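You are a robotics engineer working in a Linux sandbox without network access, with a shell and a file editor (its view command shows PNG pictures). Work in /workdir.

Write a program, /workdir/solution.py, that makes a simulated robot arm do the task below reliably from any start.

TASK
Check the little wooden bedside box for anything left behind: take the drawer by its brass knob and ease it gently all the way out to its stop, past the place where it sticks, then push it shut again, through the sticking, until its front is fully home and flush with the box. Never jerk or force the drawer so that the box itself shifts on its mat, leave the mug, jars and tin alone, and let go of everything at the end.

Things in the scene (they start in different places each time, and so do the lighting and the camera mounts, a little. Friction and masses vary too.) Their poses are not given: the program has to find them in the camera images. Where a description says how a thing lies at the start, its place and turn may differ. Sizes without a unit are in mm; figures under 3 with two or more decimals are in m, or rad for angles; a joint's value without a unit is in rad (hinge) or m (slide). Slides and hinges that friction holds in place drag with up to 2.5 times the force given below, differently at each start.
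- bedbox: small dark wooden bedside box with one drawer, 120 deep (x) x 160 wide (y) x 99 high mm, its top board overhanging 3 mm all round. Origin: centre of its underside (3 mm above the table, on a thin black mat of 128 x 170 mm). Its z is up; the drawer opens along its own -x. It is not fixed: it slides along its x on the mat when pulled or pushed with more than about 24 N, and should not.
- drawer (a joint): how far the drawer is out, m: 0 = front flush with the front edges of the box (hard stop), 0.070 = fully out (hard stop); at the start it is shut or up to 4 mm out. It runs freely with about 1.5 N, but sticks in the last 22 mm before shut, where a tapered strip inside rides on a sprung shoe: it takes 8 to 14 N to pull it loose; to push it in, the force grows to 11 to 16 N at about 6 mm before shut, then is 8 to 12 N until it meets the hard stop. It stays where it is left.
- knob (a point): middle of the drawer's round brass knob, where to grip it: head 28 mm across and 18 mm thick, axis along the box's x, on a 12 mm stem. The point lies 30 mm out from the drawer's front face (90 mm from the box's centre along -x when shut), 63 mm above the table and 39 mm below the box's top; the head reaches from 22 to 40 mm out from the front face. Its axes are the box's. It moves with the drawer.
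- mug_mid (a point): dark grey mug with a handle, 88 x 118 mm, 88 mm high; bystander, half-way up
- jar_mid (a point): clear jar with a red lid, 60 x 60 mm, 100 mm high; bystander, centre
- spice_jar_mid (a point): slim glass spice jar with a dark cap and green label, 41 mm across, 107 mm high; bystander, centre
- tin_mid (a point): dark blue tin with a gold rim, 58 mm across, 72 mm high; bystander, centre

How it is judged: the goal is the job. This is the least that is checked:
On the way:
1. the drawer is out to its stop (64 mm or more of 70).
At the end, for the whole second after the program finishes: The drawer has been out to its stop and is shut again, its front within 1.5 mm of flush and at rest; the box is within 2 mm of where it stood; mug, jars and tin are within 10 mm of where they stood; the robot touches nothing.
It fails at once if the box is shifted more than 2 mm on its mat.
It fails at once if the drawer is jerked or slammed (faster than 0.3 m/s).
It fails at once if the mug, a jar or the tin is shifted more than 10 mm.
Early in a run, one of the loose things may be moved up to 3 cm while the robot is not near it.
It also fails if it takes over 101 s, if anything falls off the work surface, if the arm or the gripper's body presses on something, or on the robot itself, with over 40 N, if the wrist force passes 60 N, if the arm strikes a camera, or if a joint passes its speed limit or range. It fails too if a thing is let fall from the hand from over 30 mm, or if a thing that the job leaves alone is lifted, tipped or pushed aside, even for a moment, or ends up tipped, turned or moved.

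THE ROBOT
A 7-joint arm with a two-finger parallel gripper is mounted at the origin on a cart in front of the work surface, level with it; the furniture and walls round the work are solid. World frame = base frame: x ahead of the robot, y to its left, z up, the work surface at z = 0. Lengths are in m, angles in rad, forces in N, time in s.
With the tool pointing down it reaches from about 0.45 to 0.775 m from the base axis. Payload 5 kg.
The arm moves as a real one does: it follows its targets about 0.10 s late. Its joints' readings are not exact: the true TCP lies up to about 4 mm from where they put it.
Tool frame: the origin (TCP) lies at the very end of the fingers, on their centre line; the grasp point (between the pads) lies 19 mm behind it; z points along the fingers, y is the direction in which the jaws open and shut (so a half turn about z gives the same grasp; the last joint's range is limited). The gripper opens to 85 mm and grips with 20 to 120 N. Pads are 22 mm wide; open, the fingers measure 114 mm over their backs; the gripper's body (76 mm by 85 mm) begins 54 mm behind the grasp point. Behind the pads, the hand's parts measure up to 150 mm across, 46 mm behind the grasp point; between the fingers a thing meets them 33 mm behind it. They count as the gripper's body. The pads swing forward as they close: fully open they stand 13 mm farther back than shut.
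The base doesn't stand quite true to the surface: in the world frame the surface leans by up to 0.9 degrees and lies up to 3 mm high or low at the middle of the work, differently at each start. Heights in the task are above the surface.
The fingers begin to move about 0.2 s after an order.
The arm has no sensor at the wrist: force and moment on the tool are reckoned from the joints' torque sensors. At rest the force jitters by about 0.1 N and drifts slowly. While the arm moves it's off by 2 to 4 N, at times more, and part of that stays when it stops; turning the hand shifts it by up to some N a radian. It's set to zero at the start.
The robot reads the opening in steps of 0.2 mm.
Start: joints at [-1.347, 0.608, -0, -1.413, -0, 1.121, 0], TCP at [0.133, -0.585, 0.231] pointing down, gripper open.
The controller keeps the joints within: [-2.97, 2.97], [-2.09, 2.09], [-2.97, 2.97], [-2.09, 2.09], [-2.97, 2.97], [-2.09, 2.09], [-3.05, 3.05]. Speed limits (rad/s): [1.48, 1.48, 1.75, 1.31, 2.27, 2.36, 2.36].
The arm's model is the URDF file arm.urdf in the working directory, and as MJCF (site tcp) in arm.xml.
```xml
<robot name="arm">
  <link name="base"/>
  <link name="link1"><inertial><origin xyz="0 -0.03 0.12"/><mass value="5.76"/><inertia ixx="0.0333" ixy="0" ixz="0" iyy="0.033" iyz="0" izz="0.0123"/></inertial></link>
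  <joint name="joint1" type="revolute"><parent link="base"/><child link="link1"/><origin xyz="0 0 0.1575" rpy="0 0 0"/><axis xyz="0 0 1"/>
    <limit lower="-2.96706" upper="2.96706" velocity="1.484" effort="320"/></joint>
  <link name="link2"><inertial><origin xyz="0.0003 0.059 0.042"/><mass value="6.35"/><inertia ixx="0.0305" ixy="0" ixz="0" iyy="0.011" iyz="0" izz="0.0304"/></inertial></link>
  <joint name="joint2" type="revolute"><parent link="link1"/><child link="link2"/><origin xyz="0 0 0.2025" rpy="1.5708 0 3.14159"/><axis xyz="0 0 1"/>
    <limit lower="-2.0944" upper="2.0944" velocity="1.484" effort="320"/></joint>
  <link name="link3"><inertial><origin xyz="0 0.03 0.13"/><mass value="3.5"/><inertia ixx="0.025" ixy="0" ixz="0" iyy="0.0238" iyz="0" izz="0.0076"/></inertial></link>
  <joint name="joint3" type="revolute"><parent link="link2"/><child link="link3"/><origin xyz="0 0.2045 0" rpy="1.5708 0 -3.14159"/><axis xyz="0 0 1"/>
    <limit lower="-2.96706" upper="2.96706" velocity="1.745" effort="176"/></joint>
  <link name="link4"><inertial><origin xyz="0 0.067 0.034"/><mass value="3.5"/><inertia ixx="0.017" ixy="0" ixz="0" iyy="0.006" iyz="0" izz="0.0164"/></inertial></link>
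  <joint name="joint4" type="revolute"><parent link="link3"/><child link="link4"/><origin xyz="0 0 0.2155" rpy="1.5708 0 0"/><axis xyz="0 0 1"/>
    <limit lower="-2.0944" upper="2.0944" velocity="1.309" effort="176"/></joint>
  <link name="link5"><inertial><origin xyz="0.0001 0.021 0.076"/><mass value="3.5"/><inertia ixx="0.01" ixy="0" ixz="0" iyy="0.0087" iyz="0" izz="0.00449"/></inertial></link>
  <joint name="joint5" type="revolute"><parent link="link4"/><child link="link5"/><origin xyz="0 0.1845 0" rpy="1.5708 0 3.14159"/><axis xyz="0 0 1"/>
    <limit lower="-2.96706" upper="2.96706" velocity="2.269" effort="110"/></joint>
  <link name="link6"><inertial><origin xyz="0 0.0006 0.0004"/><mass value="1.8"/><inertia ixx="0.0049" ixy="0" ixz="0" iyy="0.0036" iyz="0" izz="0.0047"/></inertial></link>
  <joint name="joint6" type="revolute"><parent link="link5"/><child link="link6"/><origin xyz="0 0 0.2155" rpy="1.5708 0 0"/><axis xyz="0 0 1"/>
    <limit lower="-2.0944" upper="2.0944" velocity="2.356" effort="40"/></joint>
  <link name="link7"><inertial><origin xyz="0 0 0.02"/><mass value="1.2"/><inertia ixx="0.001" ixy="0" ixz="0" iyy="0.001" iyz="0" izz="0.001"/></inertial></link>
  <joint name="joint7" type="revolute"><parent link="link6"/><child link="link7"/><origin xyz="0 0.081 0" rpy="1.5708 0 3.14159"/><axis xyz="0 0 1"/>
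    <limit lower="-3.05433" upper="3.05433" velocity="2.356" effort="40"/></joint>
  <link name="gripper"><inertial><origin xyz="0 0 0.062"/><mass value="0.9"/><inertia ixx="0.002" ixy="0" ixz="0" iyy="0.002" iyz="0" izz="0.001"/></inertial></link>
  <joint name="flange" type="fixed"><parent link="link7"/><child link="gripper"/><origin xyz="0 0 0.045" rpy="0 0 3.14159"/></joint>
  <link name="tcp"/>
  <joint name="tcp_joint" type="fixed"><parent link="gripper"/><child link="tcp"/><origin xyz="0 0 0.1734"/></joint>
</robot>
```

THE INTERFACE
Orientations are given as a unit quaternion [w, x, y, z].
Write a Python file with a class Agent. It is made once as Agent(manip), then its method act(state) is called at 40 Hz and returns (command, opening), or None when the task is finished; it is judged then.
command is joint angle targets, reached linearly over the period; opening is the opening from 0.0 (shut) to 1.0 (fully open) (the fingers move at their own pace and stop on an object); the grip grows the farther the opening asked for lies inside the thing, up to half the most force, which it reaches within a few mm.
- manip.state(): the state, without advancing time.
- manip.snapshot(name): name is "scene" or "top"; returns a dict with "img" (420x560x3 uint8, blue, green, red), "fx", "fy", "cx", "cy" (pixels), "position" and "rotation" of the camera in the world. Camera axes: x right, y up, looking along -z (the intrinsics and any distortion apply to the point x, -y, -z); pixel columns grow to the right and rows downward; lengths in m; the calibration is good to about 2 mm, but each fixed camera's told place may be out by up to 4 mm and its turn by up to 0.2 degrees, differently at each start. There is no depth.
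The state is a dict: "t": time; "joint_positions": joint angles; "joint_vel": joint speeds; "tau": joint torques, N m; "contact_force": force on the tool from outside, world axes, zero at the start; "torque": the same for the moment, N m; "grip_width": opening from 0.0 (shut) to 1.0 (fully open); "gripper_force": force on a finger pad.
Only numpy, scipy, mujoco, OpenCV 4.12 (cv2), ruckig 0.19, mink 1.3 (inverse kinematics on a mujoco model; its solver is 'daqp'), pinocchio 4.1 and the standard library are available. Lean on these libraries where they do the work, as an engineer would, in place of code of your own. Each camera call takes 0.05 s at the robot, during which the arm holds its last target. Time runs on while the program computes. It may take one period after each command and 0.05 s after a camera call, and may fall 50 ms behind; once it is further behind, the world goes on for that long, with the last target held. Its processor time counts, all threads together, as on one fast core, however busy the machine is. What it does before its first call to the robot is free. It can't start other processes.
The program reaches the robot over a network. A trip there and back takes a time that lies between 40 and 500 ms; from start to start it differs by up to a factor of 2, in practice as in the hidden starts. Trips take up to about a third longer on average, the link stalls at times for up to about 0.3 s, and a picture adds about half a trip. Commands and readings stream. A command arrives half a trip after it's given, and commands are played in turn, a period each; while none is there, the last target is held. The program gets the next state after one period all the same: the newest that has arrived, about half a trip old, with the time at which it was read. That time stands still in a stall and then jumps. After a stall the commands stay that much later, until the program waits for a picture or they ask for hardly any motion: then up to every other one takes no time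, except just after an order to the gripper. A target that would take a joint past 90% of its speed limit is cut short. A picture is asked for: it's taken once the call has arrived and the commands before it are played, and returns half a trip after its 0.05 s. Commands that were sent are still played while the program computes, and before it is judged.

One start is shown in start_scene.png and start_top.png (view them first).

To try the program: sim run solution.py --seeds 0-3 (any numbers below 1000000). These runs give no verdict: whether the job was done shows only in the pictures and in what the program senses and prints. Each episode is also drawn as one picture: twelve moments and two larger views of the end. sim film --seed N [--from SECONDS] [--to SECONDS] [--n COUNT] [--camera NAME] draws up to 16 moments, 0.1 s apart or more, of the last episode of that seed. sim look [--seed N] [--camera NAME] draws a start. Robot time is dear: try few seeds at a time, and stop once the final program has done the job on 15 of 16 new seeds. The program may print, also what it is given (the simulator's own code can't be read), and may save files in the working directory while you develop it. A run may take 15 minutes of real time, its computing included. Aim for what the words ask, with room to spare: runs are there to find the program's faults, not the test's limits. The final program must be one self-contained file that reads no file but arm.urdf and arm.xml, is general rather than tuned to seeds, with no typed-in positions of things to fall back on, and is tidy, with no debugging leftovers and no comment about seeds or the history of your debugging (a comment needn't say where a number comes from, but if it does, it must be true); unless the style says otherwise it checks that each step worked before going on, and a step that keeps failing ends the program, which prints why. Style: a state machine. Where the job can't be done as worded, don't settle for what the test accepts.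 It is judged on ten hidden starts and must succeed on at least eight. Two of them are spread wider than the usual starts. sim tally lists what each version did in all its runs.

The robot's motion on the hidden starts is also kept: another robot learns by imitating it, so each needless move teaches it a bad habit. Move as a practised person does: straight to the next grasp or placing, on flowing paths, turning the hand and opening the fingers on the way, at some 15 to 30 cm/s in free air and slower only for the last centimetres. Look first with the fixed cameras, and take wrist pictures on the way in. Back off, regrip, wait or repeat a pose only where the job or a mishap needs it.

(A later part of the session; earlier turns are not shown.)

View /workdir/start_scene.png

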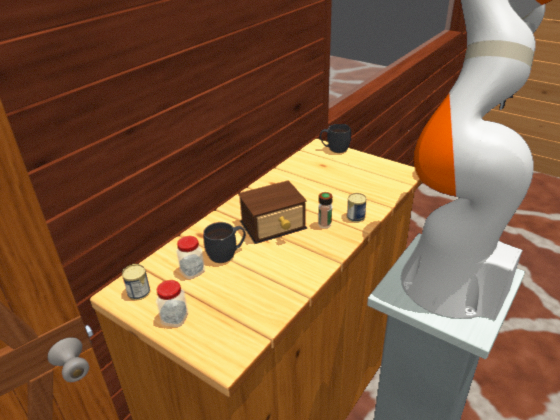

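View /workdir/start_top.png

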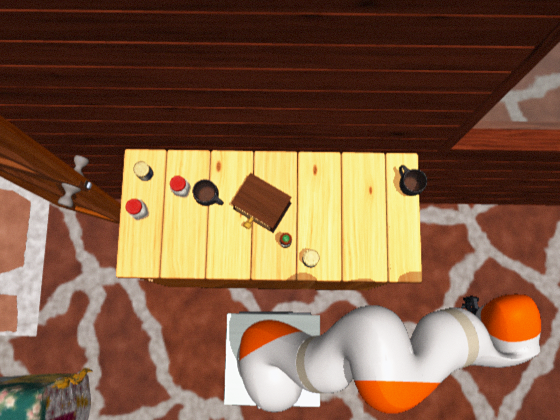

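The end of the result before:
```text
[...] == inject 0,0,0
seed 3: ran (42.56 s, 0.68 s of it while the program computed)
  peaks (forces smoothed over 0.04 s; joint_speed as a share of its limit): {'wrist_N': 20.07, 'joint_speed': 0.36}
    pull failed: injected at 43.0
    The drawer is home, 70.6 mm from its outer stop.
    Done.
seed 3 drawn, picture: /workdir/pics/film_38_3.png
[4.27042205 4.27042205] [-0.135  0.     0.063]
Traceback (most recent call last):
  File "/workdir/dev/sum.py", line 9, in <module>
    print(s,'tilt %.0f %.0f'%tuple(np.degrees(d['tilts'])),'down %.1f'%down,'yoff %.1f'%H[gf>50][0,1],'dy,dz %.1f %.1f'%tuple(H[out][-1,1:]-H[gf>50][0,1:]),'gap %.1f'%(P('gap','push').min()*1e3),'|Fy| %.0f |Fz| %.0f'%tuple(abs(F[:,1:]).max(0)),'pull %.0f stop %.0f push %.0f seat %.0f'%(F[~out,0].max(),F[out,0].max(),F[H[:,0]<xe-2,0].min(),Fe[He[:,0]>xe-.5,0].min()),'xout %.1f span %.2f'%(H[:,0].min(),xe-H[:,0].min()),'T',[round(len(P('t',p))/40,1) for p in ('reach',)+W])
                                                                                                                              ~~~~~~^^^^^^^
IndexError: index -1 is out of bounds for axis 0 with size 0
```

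```bash
cd /workdir; sim run solution.py --seeds 100-107 | grep -v printed
```

```text
seed 100: ran (21.55 s, 0.38 s of it while the program computed)
  peaks (forces smoothed over 0.04 s; joint_speed as a share of its limit): {'wrist_N': 19.37, 'joint_speed': 0.38}
    The drawer is home, 70.5 mm from its outer stop.
    Done.
seed 101: ran (22.47 s, 0.42 s of it while the program computed)
  peaks (forces smoothed over 0.04 s; joint_speed as a share of its limit): {'wrist_N': 19.45, 'joint_speed': 0.37}
    The drawer is home, 70.5 mm from its outer stop.
    Done.
seed 102: ran (24.26 s, 0.35 s of it while the program computed)
  peaks (forces smoothed over 0.04 s; joint_speed as a share of its limit): {'wrist_N': 18.21, 'joint_speed': 0.36}
    The drawer is home, 70.5 mm from its outer stop.
    Done.
seed 103: ran (22.87 s, 0.28 s of it while the program computed)
  peaks (forces smoothed over 0.04 s; joint_speed as a share of its limit): {'wrist_N': 29.08, 'joint_speed': 0.39}
    The drawer is home, 70.5 mm from its outer stop.
    Done.
seed 104: ran (24.57 s, 0.33 s of it while the program computed)
  peaks (forces smoothed over 0.04 s; joint_speed as a share of its limit): {'wrist_N': 18.91, 'joint_speed': 0.38}
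    The drawer is home, 70.5 mm from its outer stop.
    Done.
seed 105: ran (22.6 s, 0.38 s of it while the program computed)
  peaks (forces smoothed over 0.04 s; joint_speed as a share of its limit): {'wrist_N': 17.44, 'joint_speed': 0.38}
    The drawer is home, 70.4 mm from its outer stop.
    Done.
seed 106: ran (22.42 s, 0.35 s of it while the program computed)
  peaks (forces smoothed over 0.04 s; joint_speed as a share of its limit): {'wrist_N': 20.81, 'joint_speed': 0.38}
    The drawer is home, 70.4 mm from its outer stop.
    Done.
seed 107: ran (20.77 s, 0.38 s of it while the program computed)
  peaks (forces smoothed over 0.04 s; joint_speed as a share of its limit): {'wrist_N': 17.69, 'joint_speed': 0.4}
    The drawer is home, 70.5 mm from its outer stop.
    Done.
seed 100 drawn, picture: /workdir/pics/film_46_100.png
seed 101 drawn, picture: /workdir/pics/film_46_101.png
seed 102 drawn, picture: /workdir/pics/film_46_102.png
seed 103 drawn, picture: /workdir/pics/film_46_103.png
seed 104 drawn, picture: /workdir/pics/film_46_104.png
seed 105 drawn, picture: /workdir/pics/film_46_105.png
seed 106 drawn, picture: /workdir/pics/film_46_106.png
seed 107 drawn, picture: /workdir/pics/film_46_107.png
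8 run
```

```bash
cd /workdir; sim run solution.py --seeds 108-115 | grep -v -e printed -e drawn; python - <<'E'
import cv2,glob,numpy as np
for k in (0,1):
    R=[]
    for s in range(100+8*k,108+8*k):
        a=cv2.imread(glob.glob(f'pics/film_*_{s}.png')[0])
        tile=lambda i:cv2.resize(a[225*(i//4):225*(i//4)+225,300*(i%4):300*(i%4)+300][55:185,45:225],(450,325),interpolation=cv2.INTER_CUBIC)[40:290]
        R.append(np.hstack([tile(0),tile(7),tile(8),cv2.resize(a[675:,600:][110:370,90:450],(450,325))[40:290]]))
    cv2.imwrite(f'dev/f{k}.png',np.vstack(R))
E
```

View /workdir/dev/f0.png

View /workdir/dev/f1.png

```text
seed 108: ran (20.88 s, 0.36 s of it while the program computed)
  peaks (forces smoothed over 0.04 s; joint_speed as a share of its limit): {'wrist_N': 22.85, 'joint_speed': 0.38}
    The drawer is home, 70.4 mm from its outer stop.
    Done.
seed 109: ran (25.66 s, 0.36 s of it while the program computed)
  peaks (forces smoothed over 0.04 s; joint_speed as a share of its limit): {'wrist_N': 17.18, 'joint_speed': 0.38}
    The drawer is home, 70.5 mm from its outer stop.
    Done.
seed 110: ran (20.45 s, 0.31 s of it while the program computed)
  peaks (forces smoothed over 0.04 s; joint_speed as a share of its limit): {'wrist_N': 28.46, 'joint_speed': 0.38}
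    The drawer is home, 70.4 mm from its outer stop.
    Done.
seed 111: ran (20.16 s, 0.37 s of it while the program computed)
  peaks (forces smoothed over 0.04 s; joint_speed as a share of its limit): {'wrist_N': 18.39, 'joint_speed': 0.39}
    The drawer is home, 70.6 mm from its outer stop.
    Done.
seed 112: ran (22.55 s, 0.38 s of it while the program computed)
  peaks (forces smoothed over 0.04 s; joint_speed as a share of its limit): {'wrist_N': 22.27, 'joint_speed': 0.37}
    The drawer is home, 70.6 mm from its outer stop.
    Done.
seed 113: ran (23.03 s, 0.34 s of it while the program computed)
  peaks (forces smoothed over 0.04 s; joint_speed as a share of its limit): {'wrist_N': 19.1, 'joint_speed': 0.37}
    The drawer is home, 70.5 mm from its outer stop.
    Done.
seed 114: ran (19.8 s, 0.28 s of it while the program computed)
  peaks (forces smoothed over 0.04 s; joint_speed as a share of its limit): {'wrist_N': 24.52, 'joint_speed': 0.38}
    The drawer is home, 70.5 mm from its outer stop.
    Done.
seed 115: ran (26.16 s, 0.41 s of it while the program computed)
  peaks (forces smoothed over 0.04 s; joint_speed as a share of its limit): {'wrist_N': 16.49, 'joint_speed': 0.39}
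    The drawer is home, 70.5 mm from its outer stop.
    Done.
8 run
```

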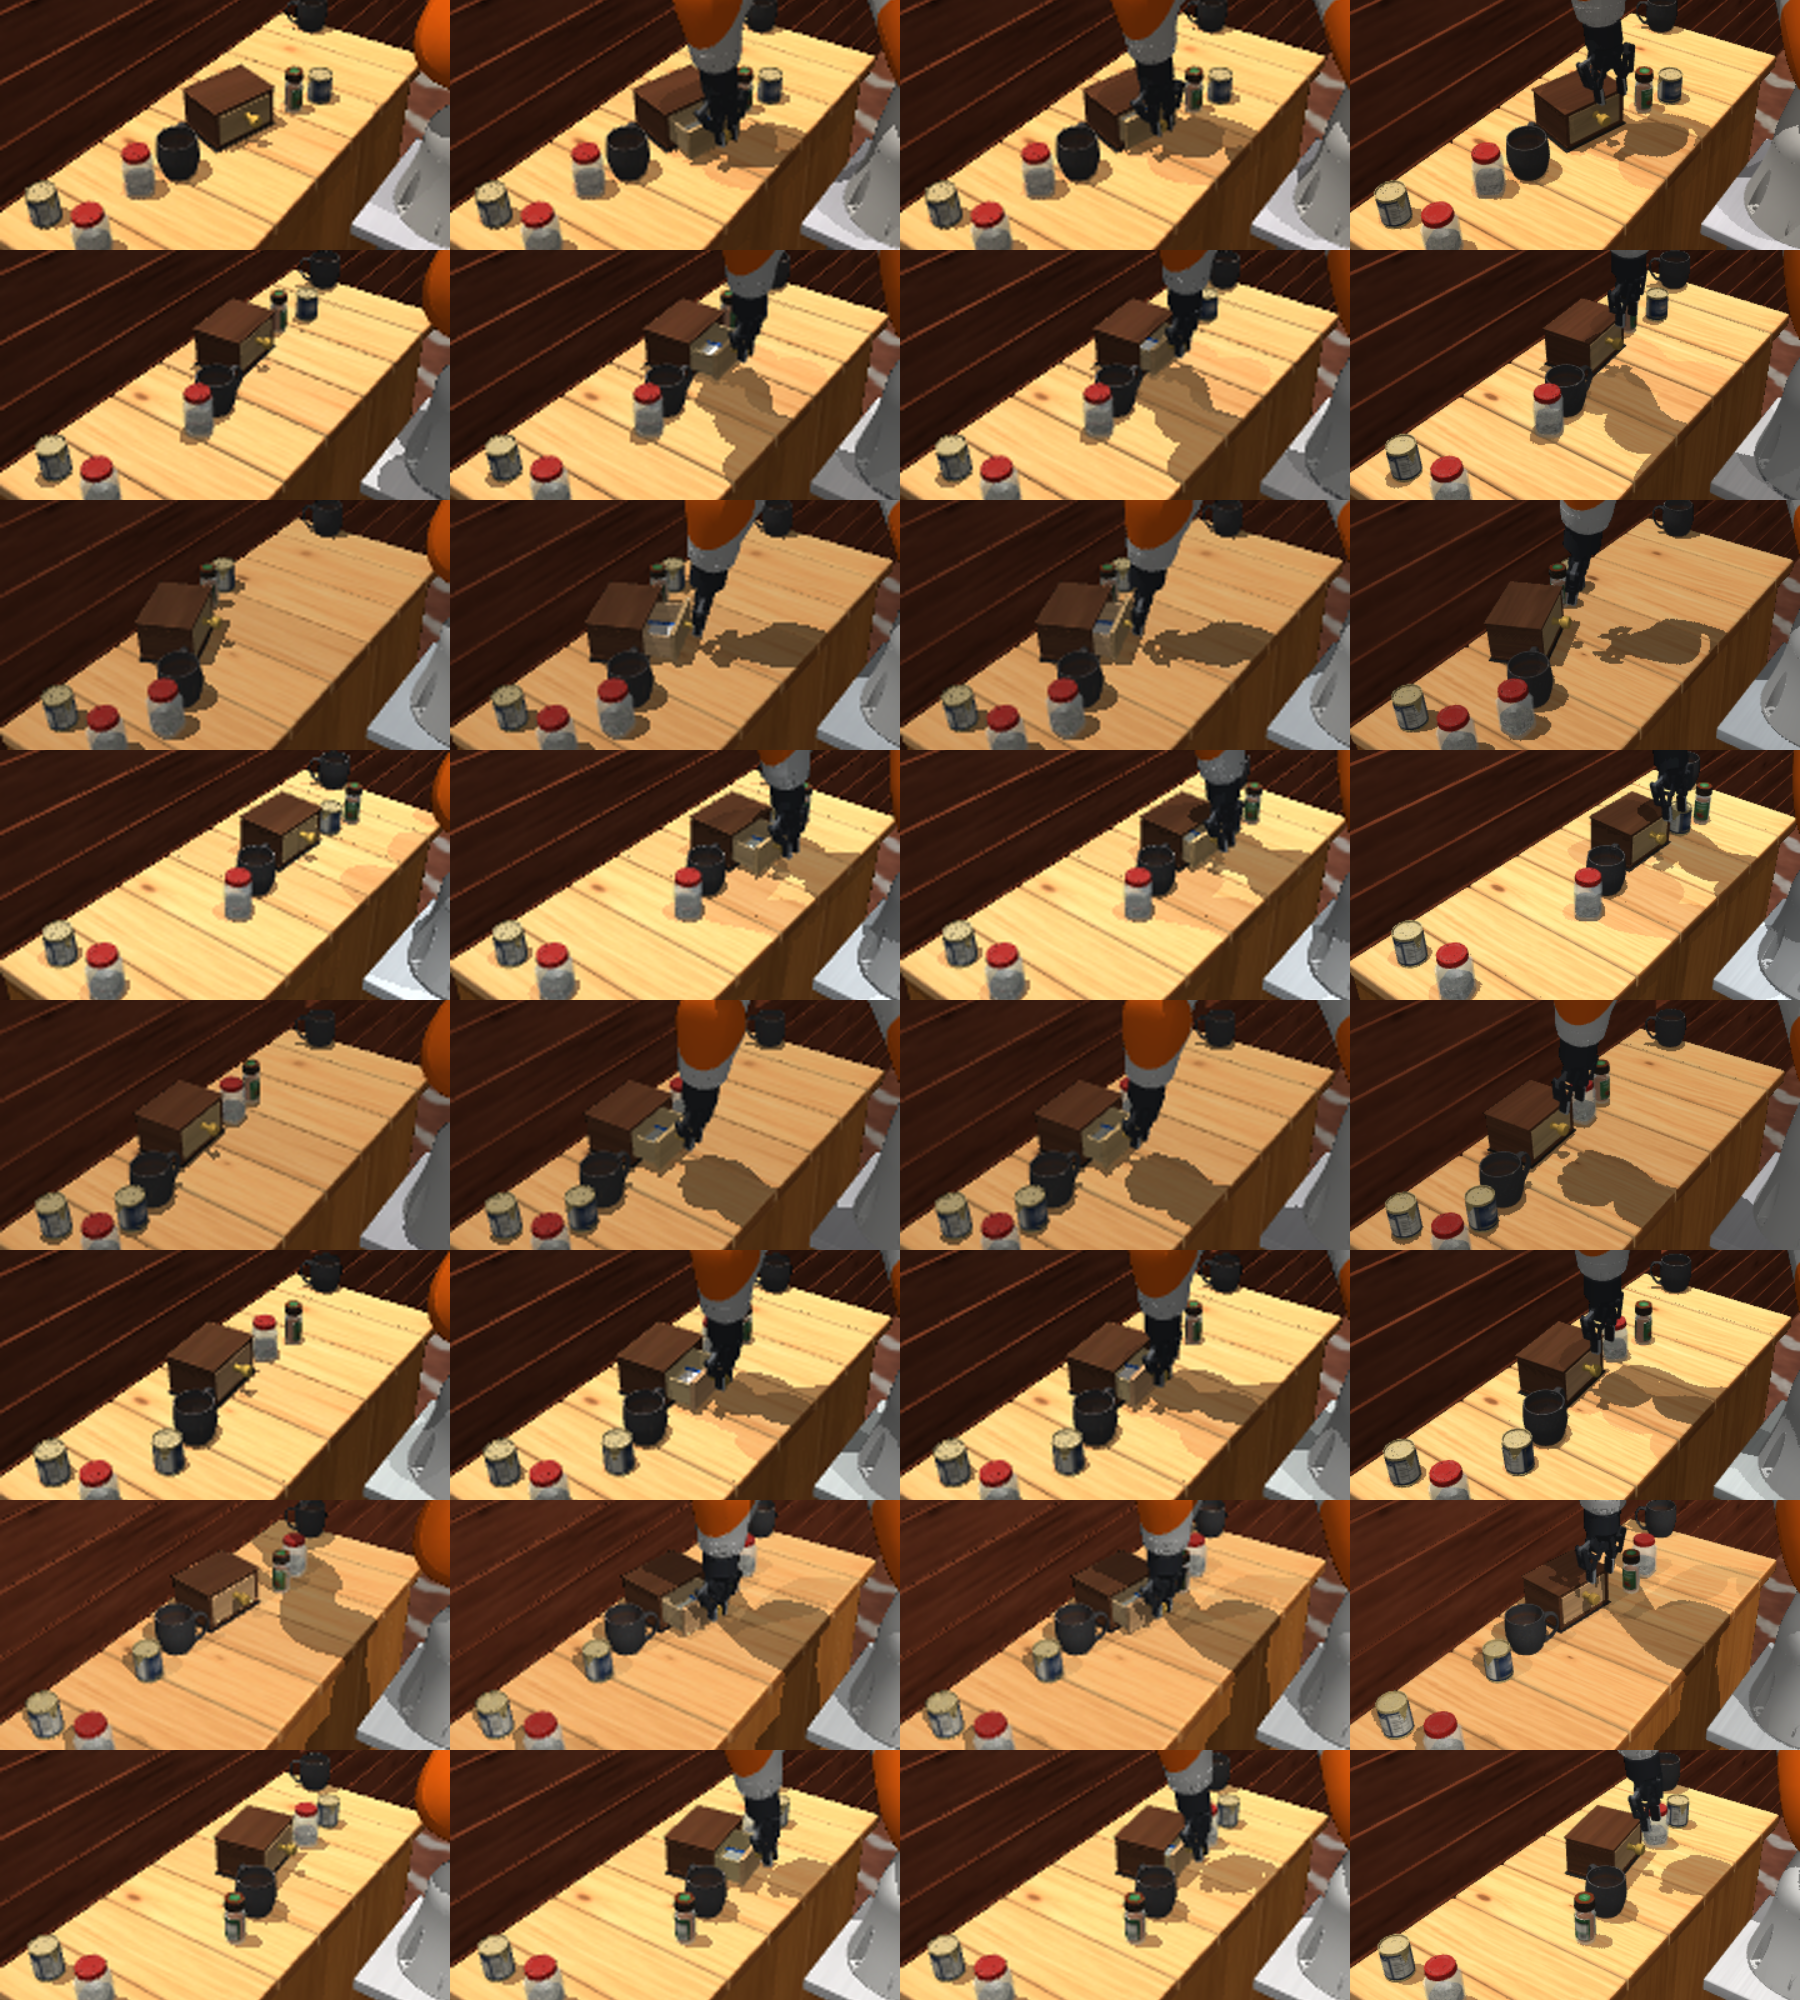

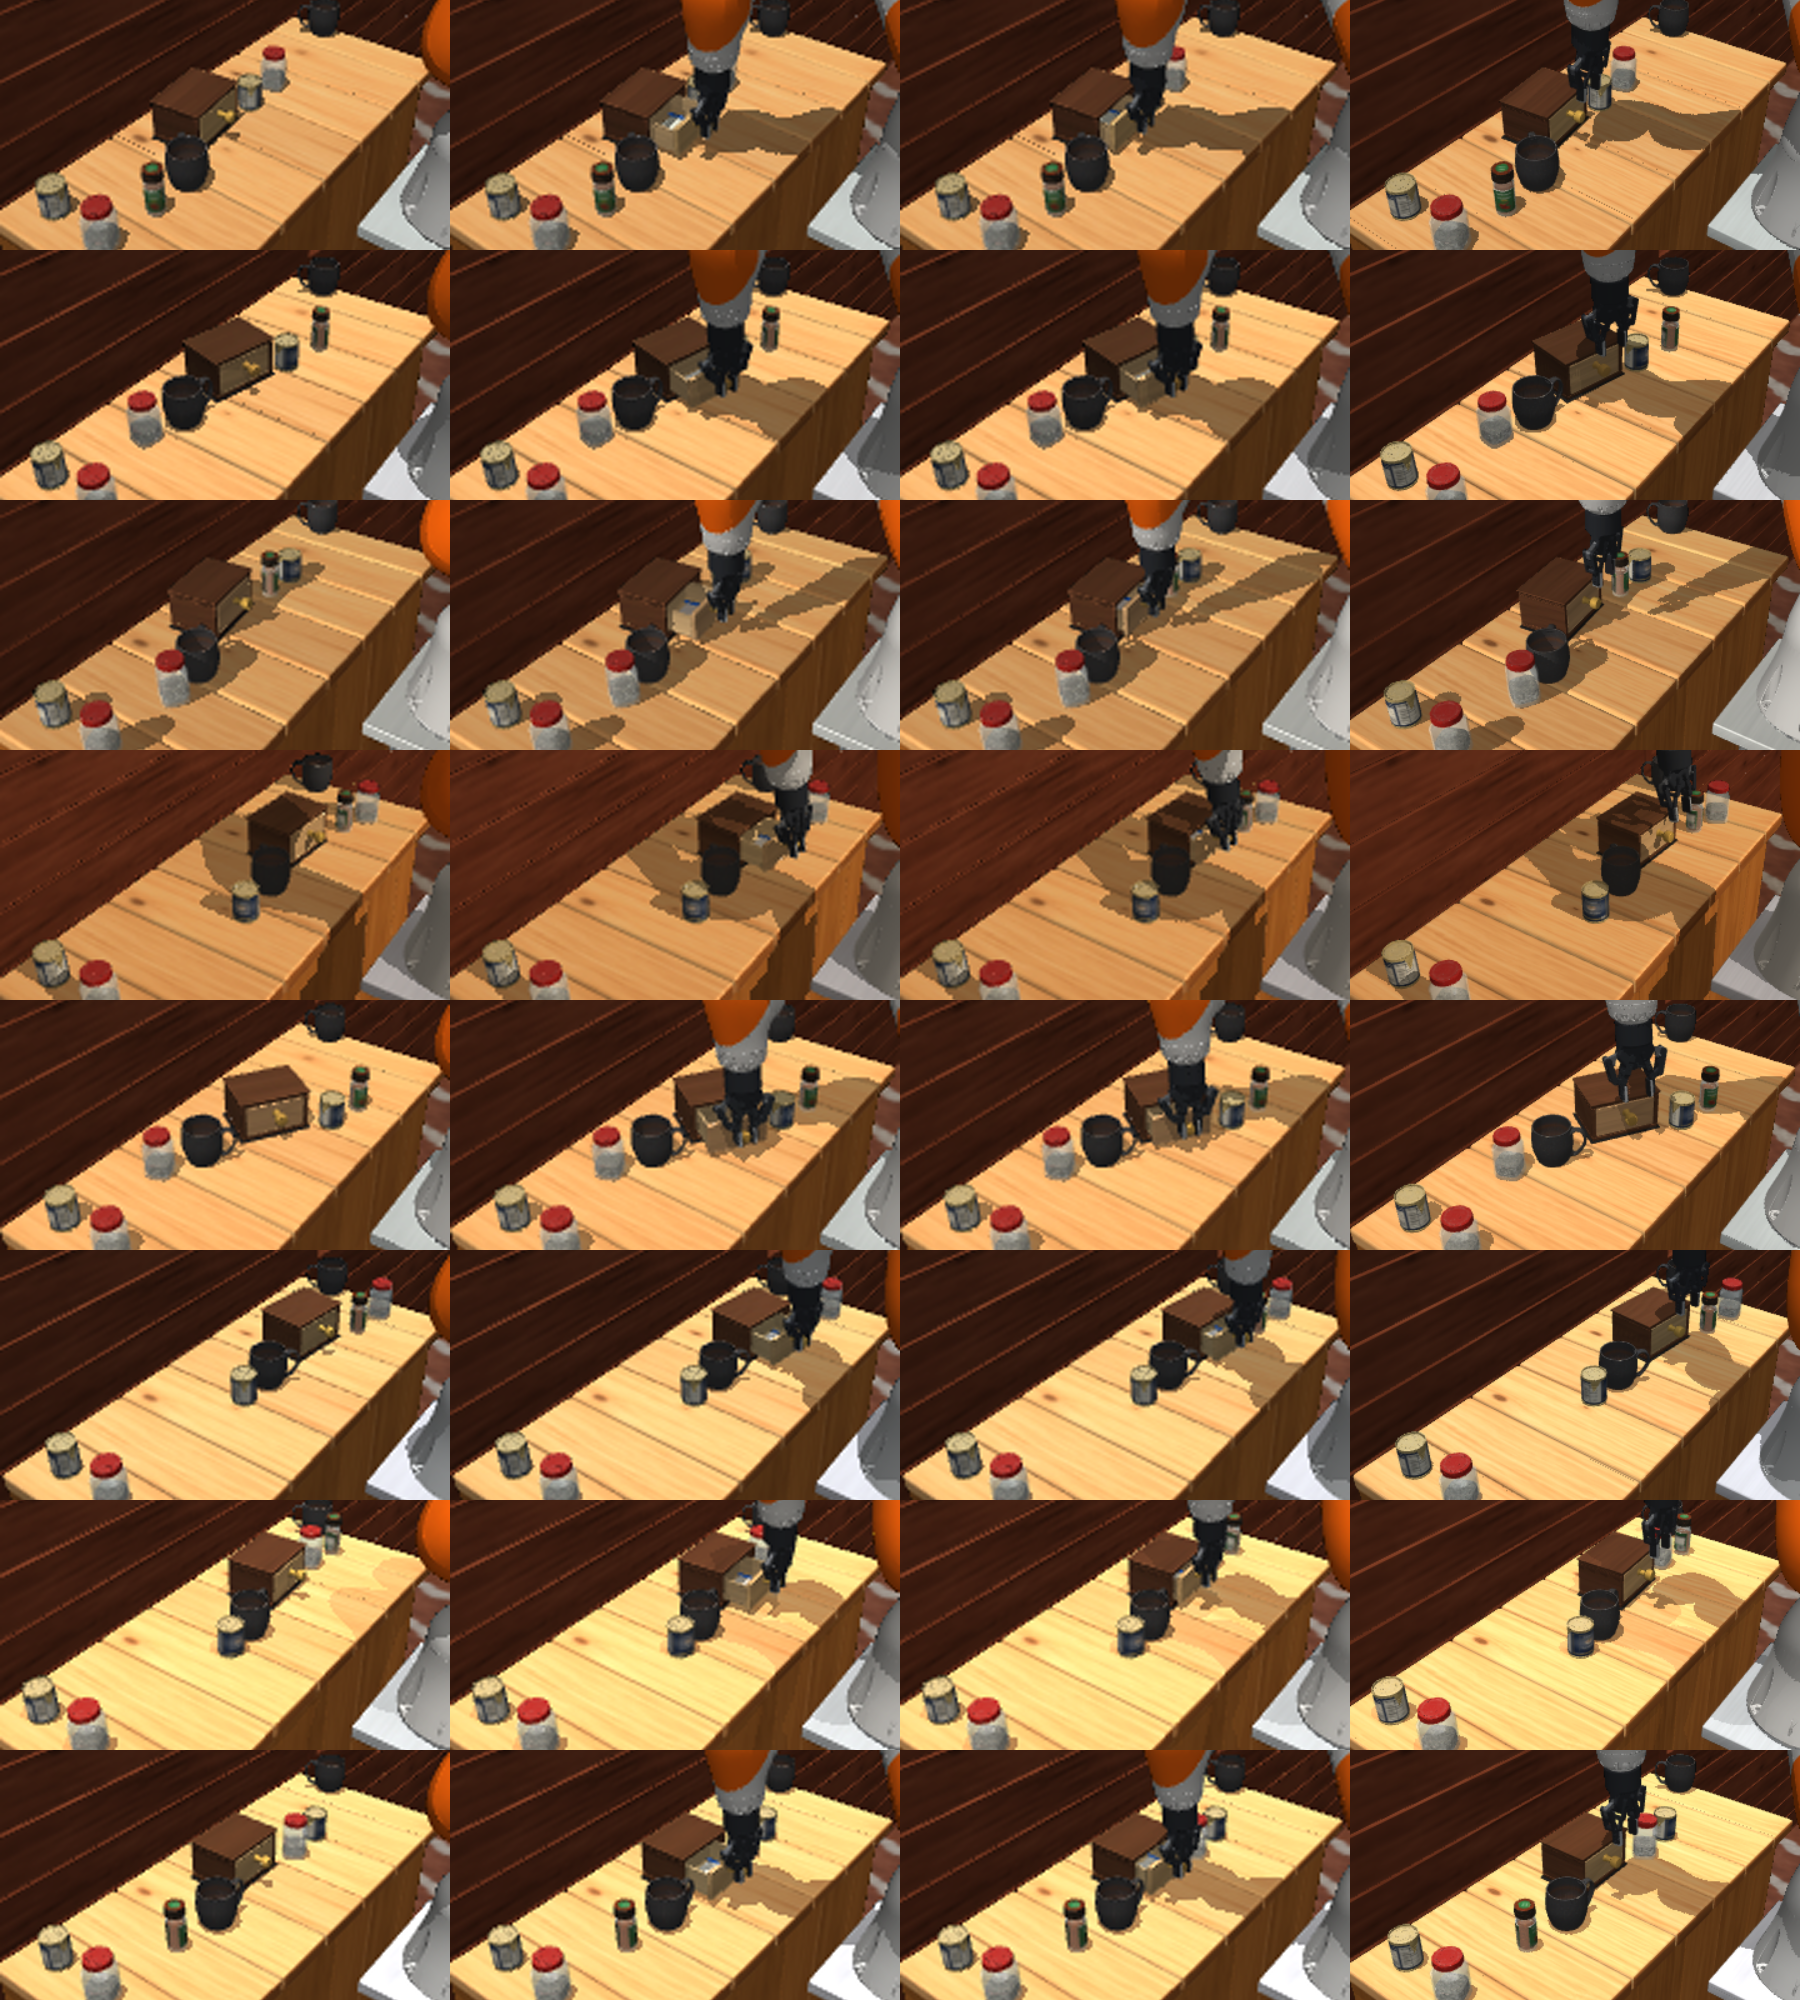

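```bash
cd /workdir; sim tally; grep -n -i -E "seed|debug|pickle|open\(|print\(" solution.py; wc -l solution.py
```

```text
versions 1-2: 21 runs
version 3, dev/logged.py: 2 runs, on seeds 6-7; peak wrist force 19 N, highest fall 0 mm, largest shift of a thing to be left alone 0 mm
version 4, dev/logged.py: 6 runs, on seeds 10-15; peak wrist force 22 N, highest fall 0 mm, largest shift of a thing to be left alone 0 mm
version 5, dev/logged.py: 1 runs, on seeds 16; peak wrist force 17 N, highest fall 0 mm, largest shift of a thing to be left alone 0 mm
version 6, dev/logged.py: 1 runs, on seeds 7; peak wrist force 56 N, highest fall 0 mm, largest shift of a thing to be left alone 0 mm
version 7, dev/logged.py: 1 runs, on seeds 14; peak wrist force 46 N, highest fall 0 mm, largest shift of a thing to be left alone 0 mm
version 8, dev/logged.py: 1 runs, on seeds 2; peak wrist force 18 N, highest fall 0 mm, largest shift of a thing to be left alone 0 mm
version 9, dev/logged.py: 1 runs, on seeds 6; peak wrist force 16 N, highest fall 0 mm, largest shift of a thing to be left alone 0 mm
version 10, dev/logged.py: 1 runs, on seeds 6; peak wrist force 17 N, highest fall 0 mm, largest shift of a thing to be left alone 0 mm
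version 11, dev/logged.py: 1 runs, on seeds 7; peak wrist force 25 N, highest fall 0 mm, largest shift of a thing to be left alone 0 mm
version 12, dev/logged.py: 1 runs, on seeds 14; peak wrist force 40 N, highest fall 0 mm, largest shift of a thing to be left alone 0 mm
version 13, dev/logged.py: 1 runs, on seeds 3; peak wrist force 20 N, highest fall 0 mm, largest shift of a thing to be left alone 0 mm
version 14, solution.py as it stands: 16 runs, on seeds 100-115; peak wrist force 29 N, highest fall 0 mm, largest shift of a thing to be left alone 0 mm
329:                print(f"{step.__name__} failed: {reason}")
337:        print("Giving up: the job is not done.")
454:                print(f"The drawer is home, {1000 * (x - self.stop_x):.1f} mm from its outer stop.")
464:        print("Done.")
605 solution.py
```

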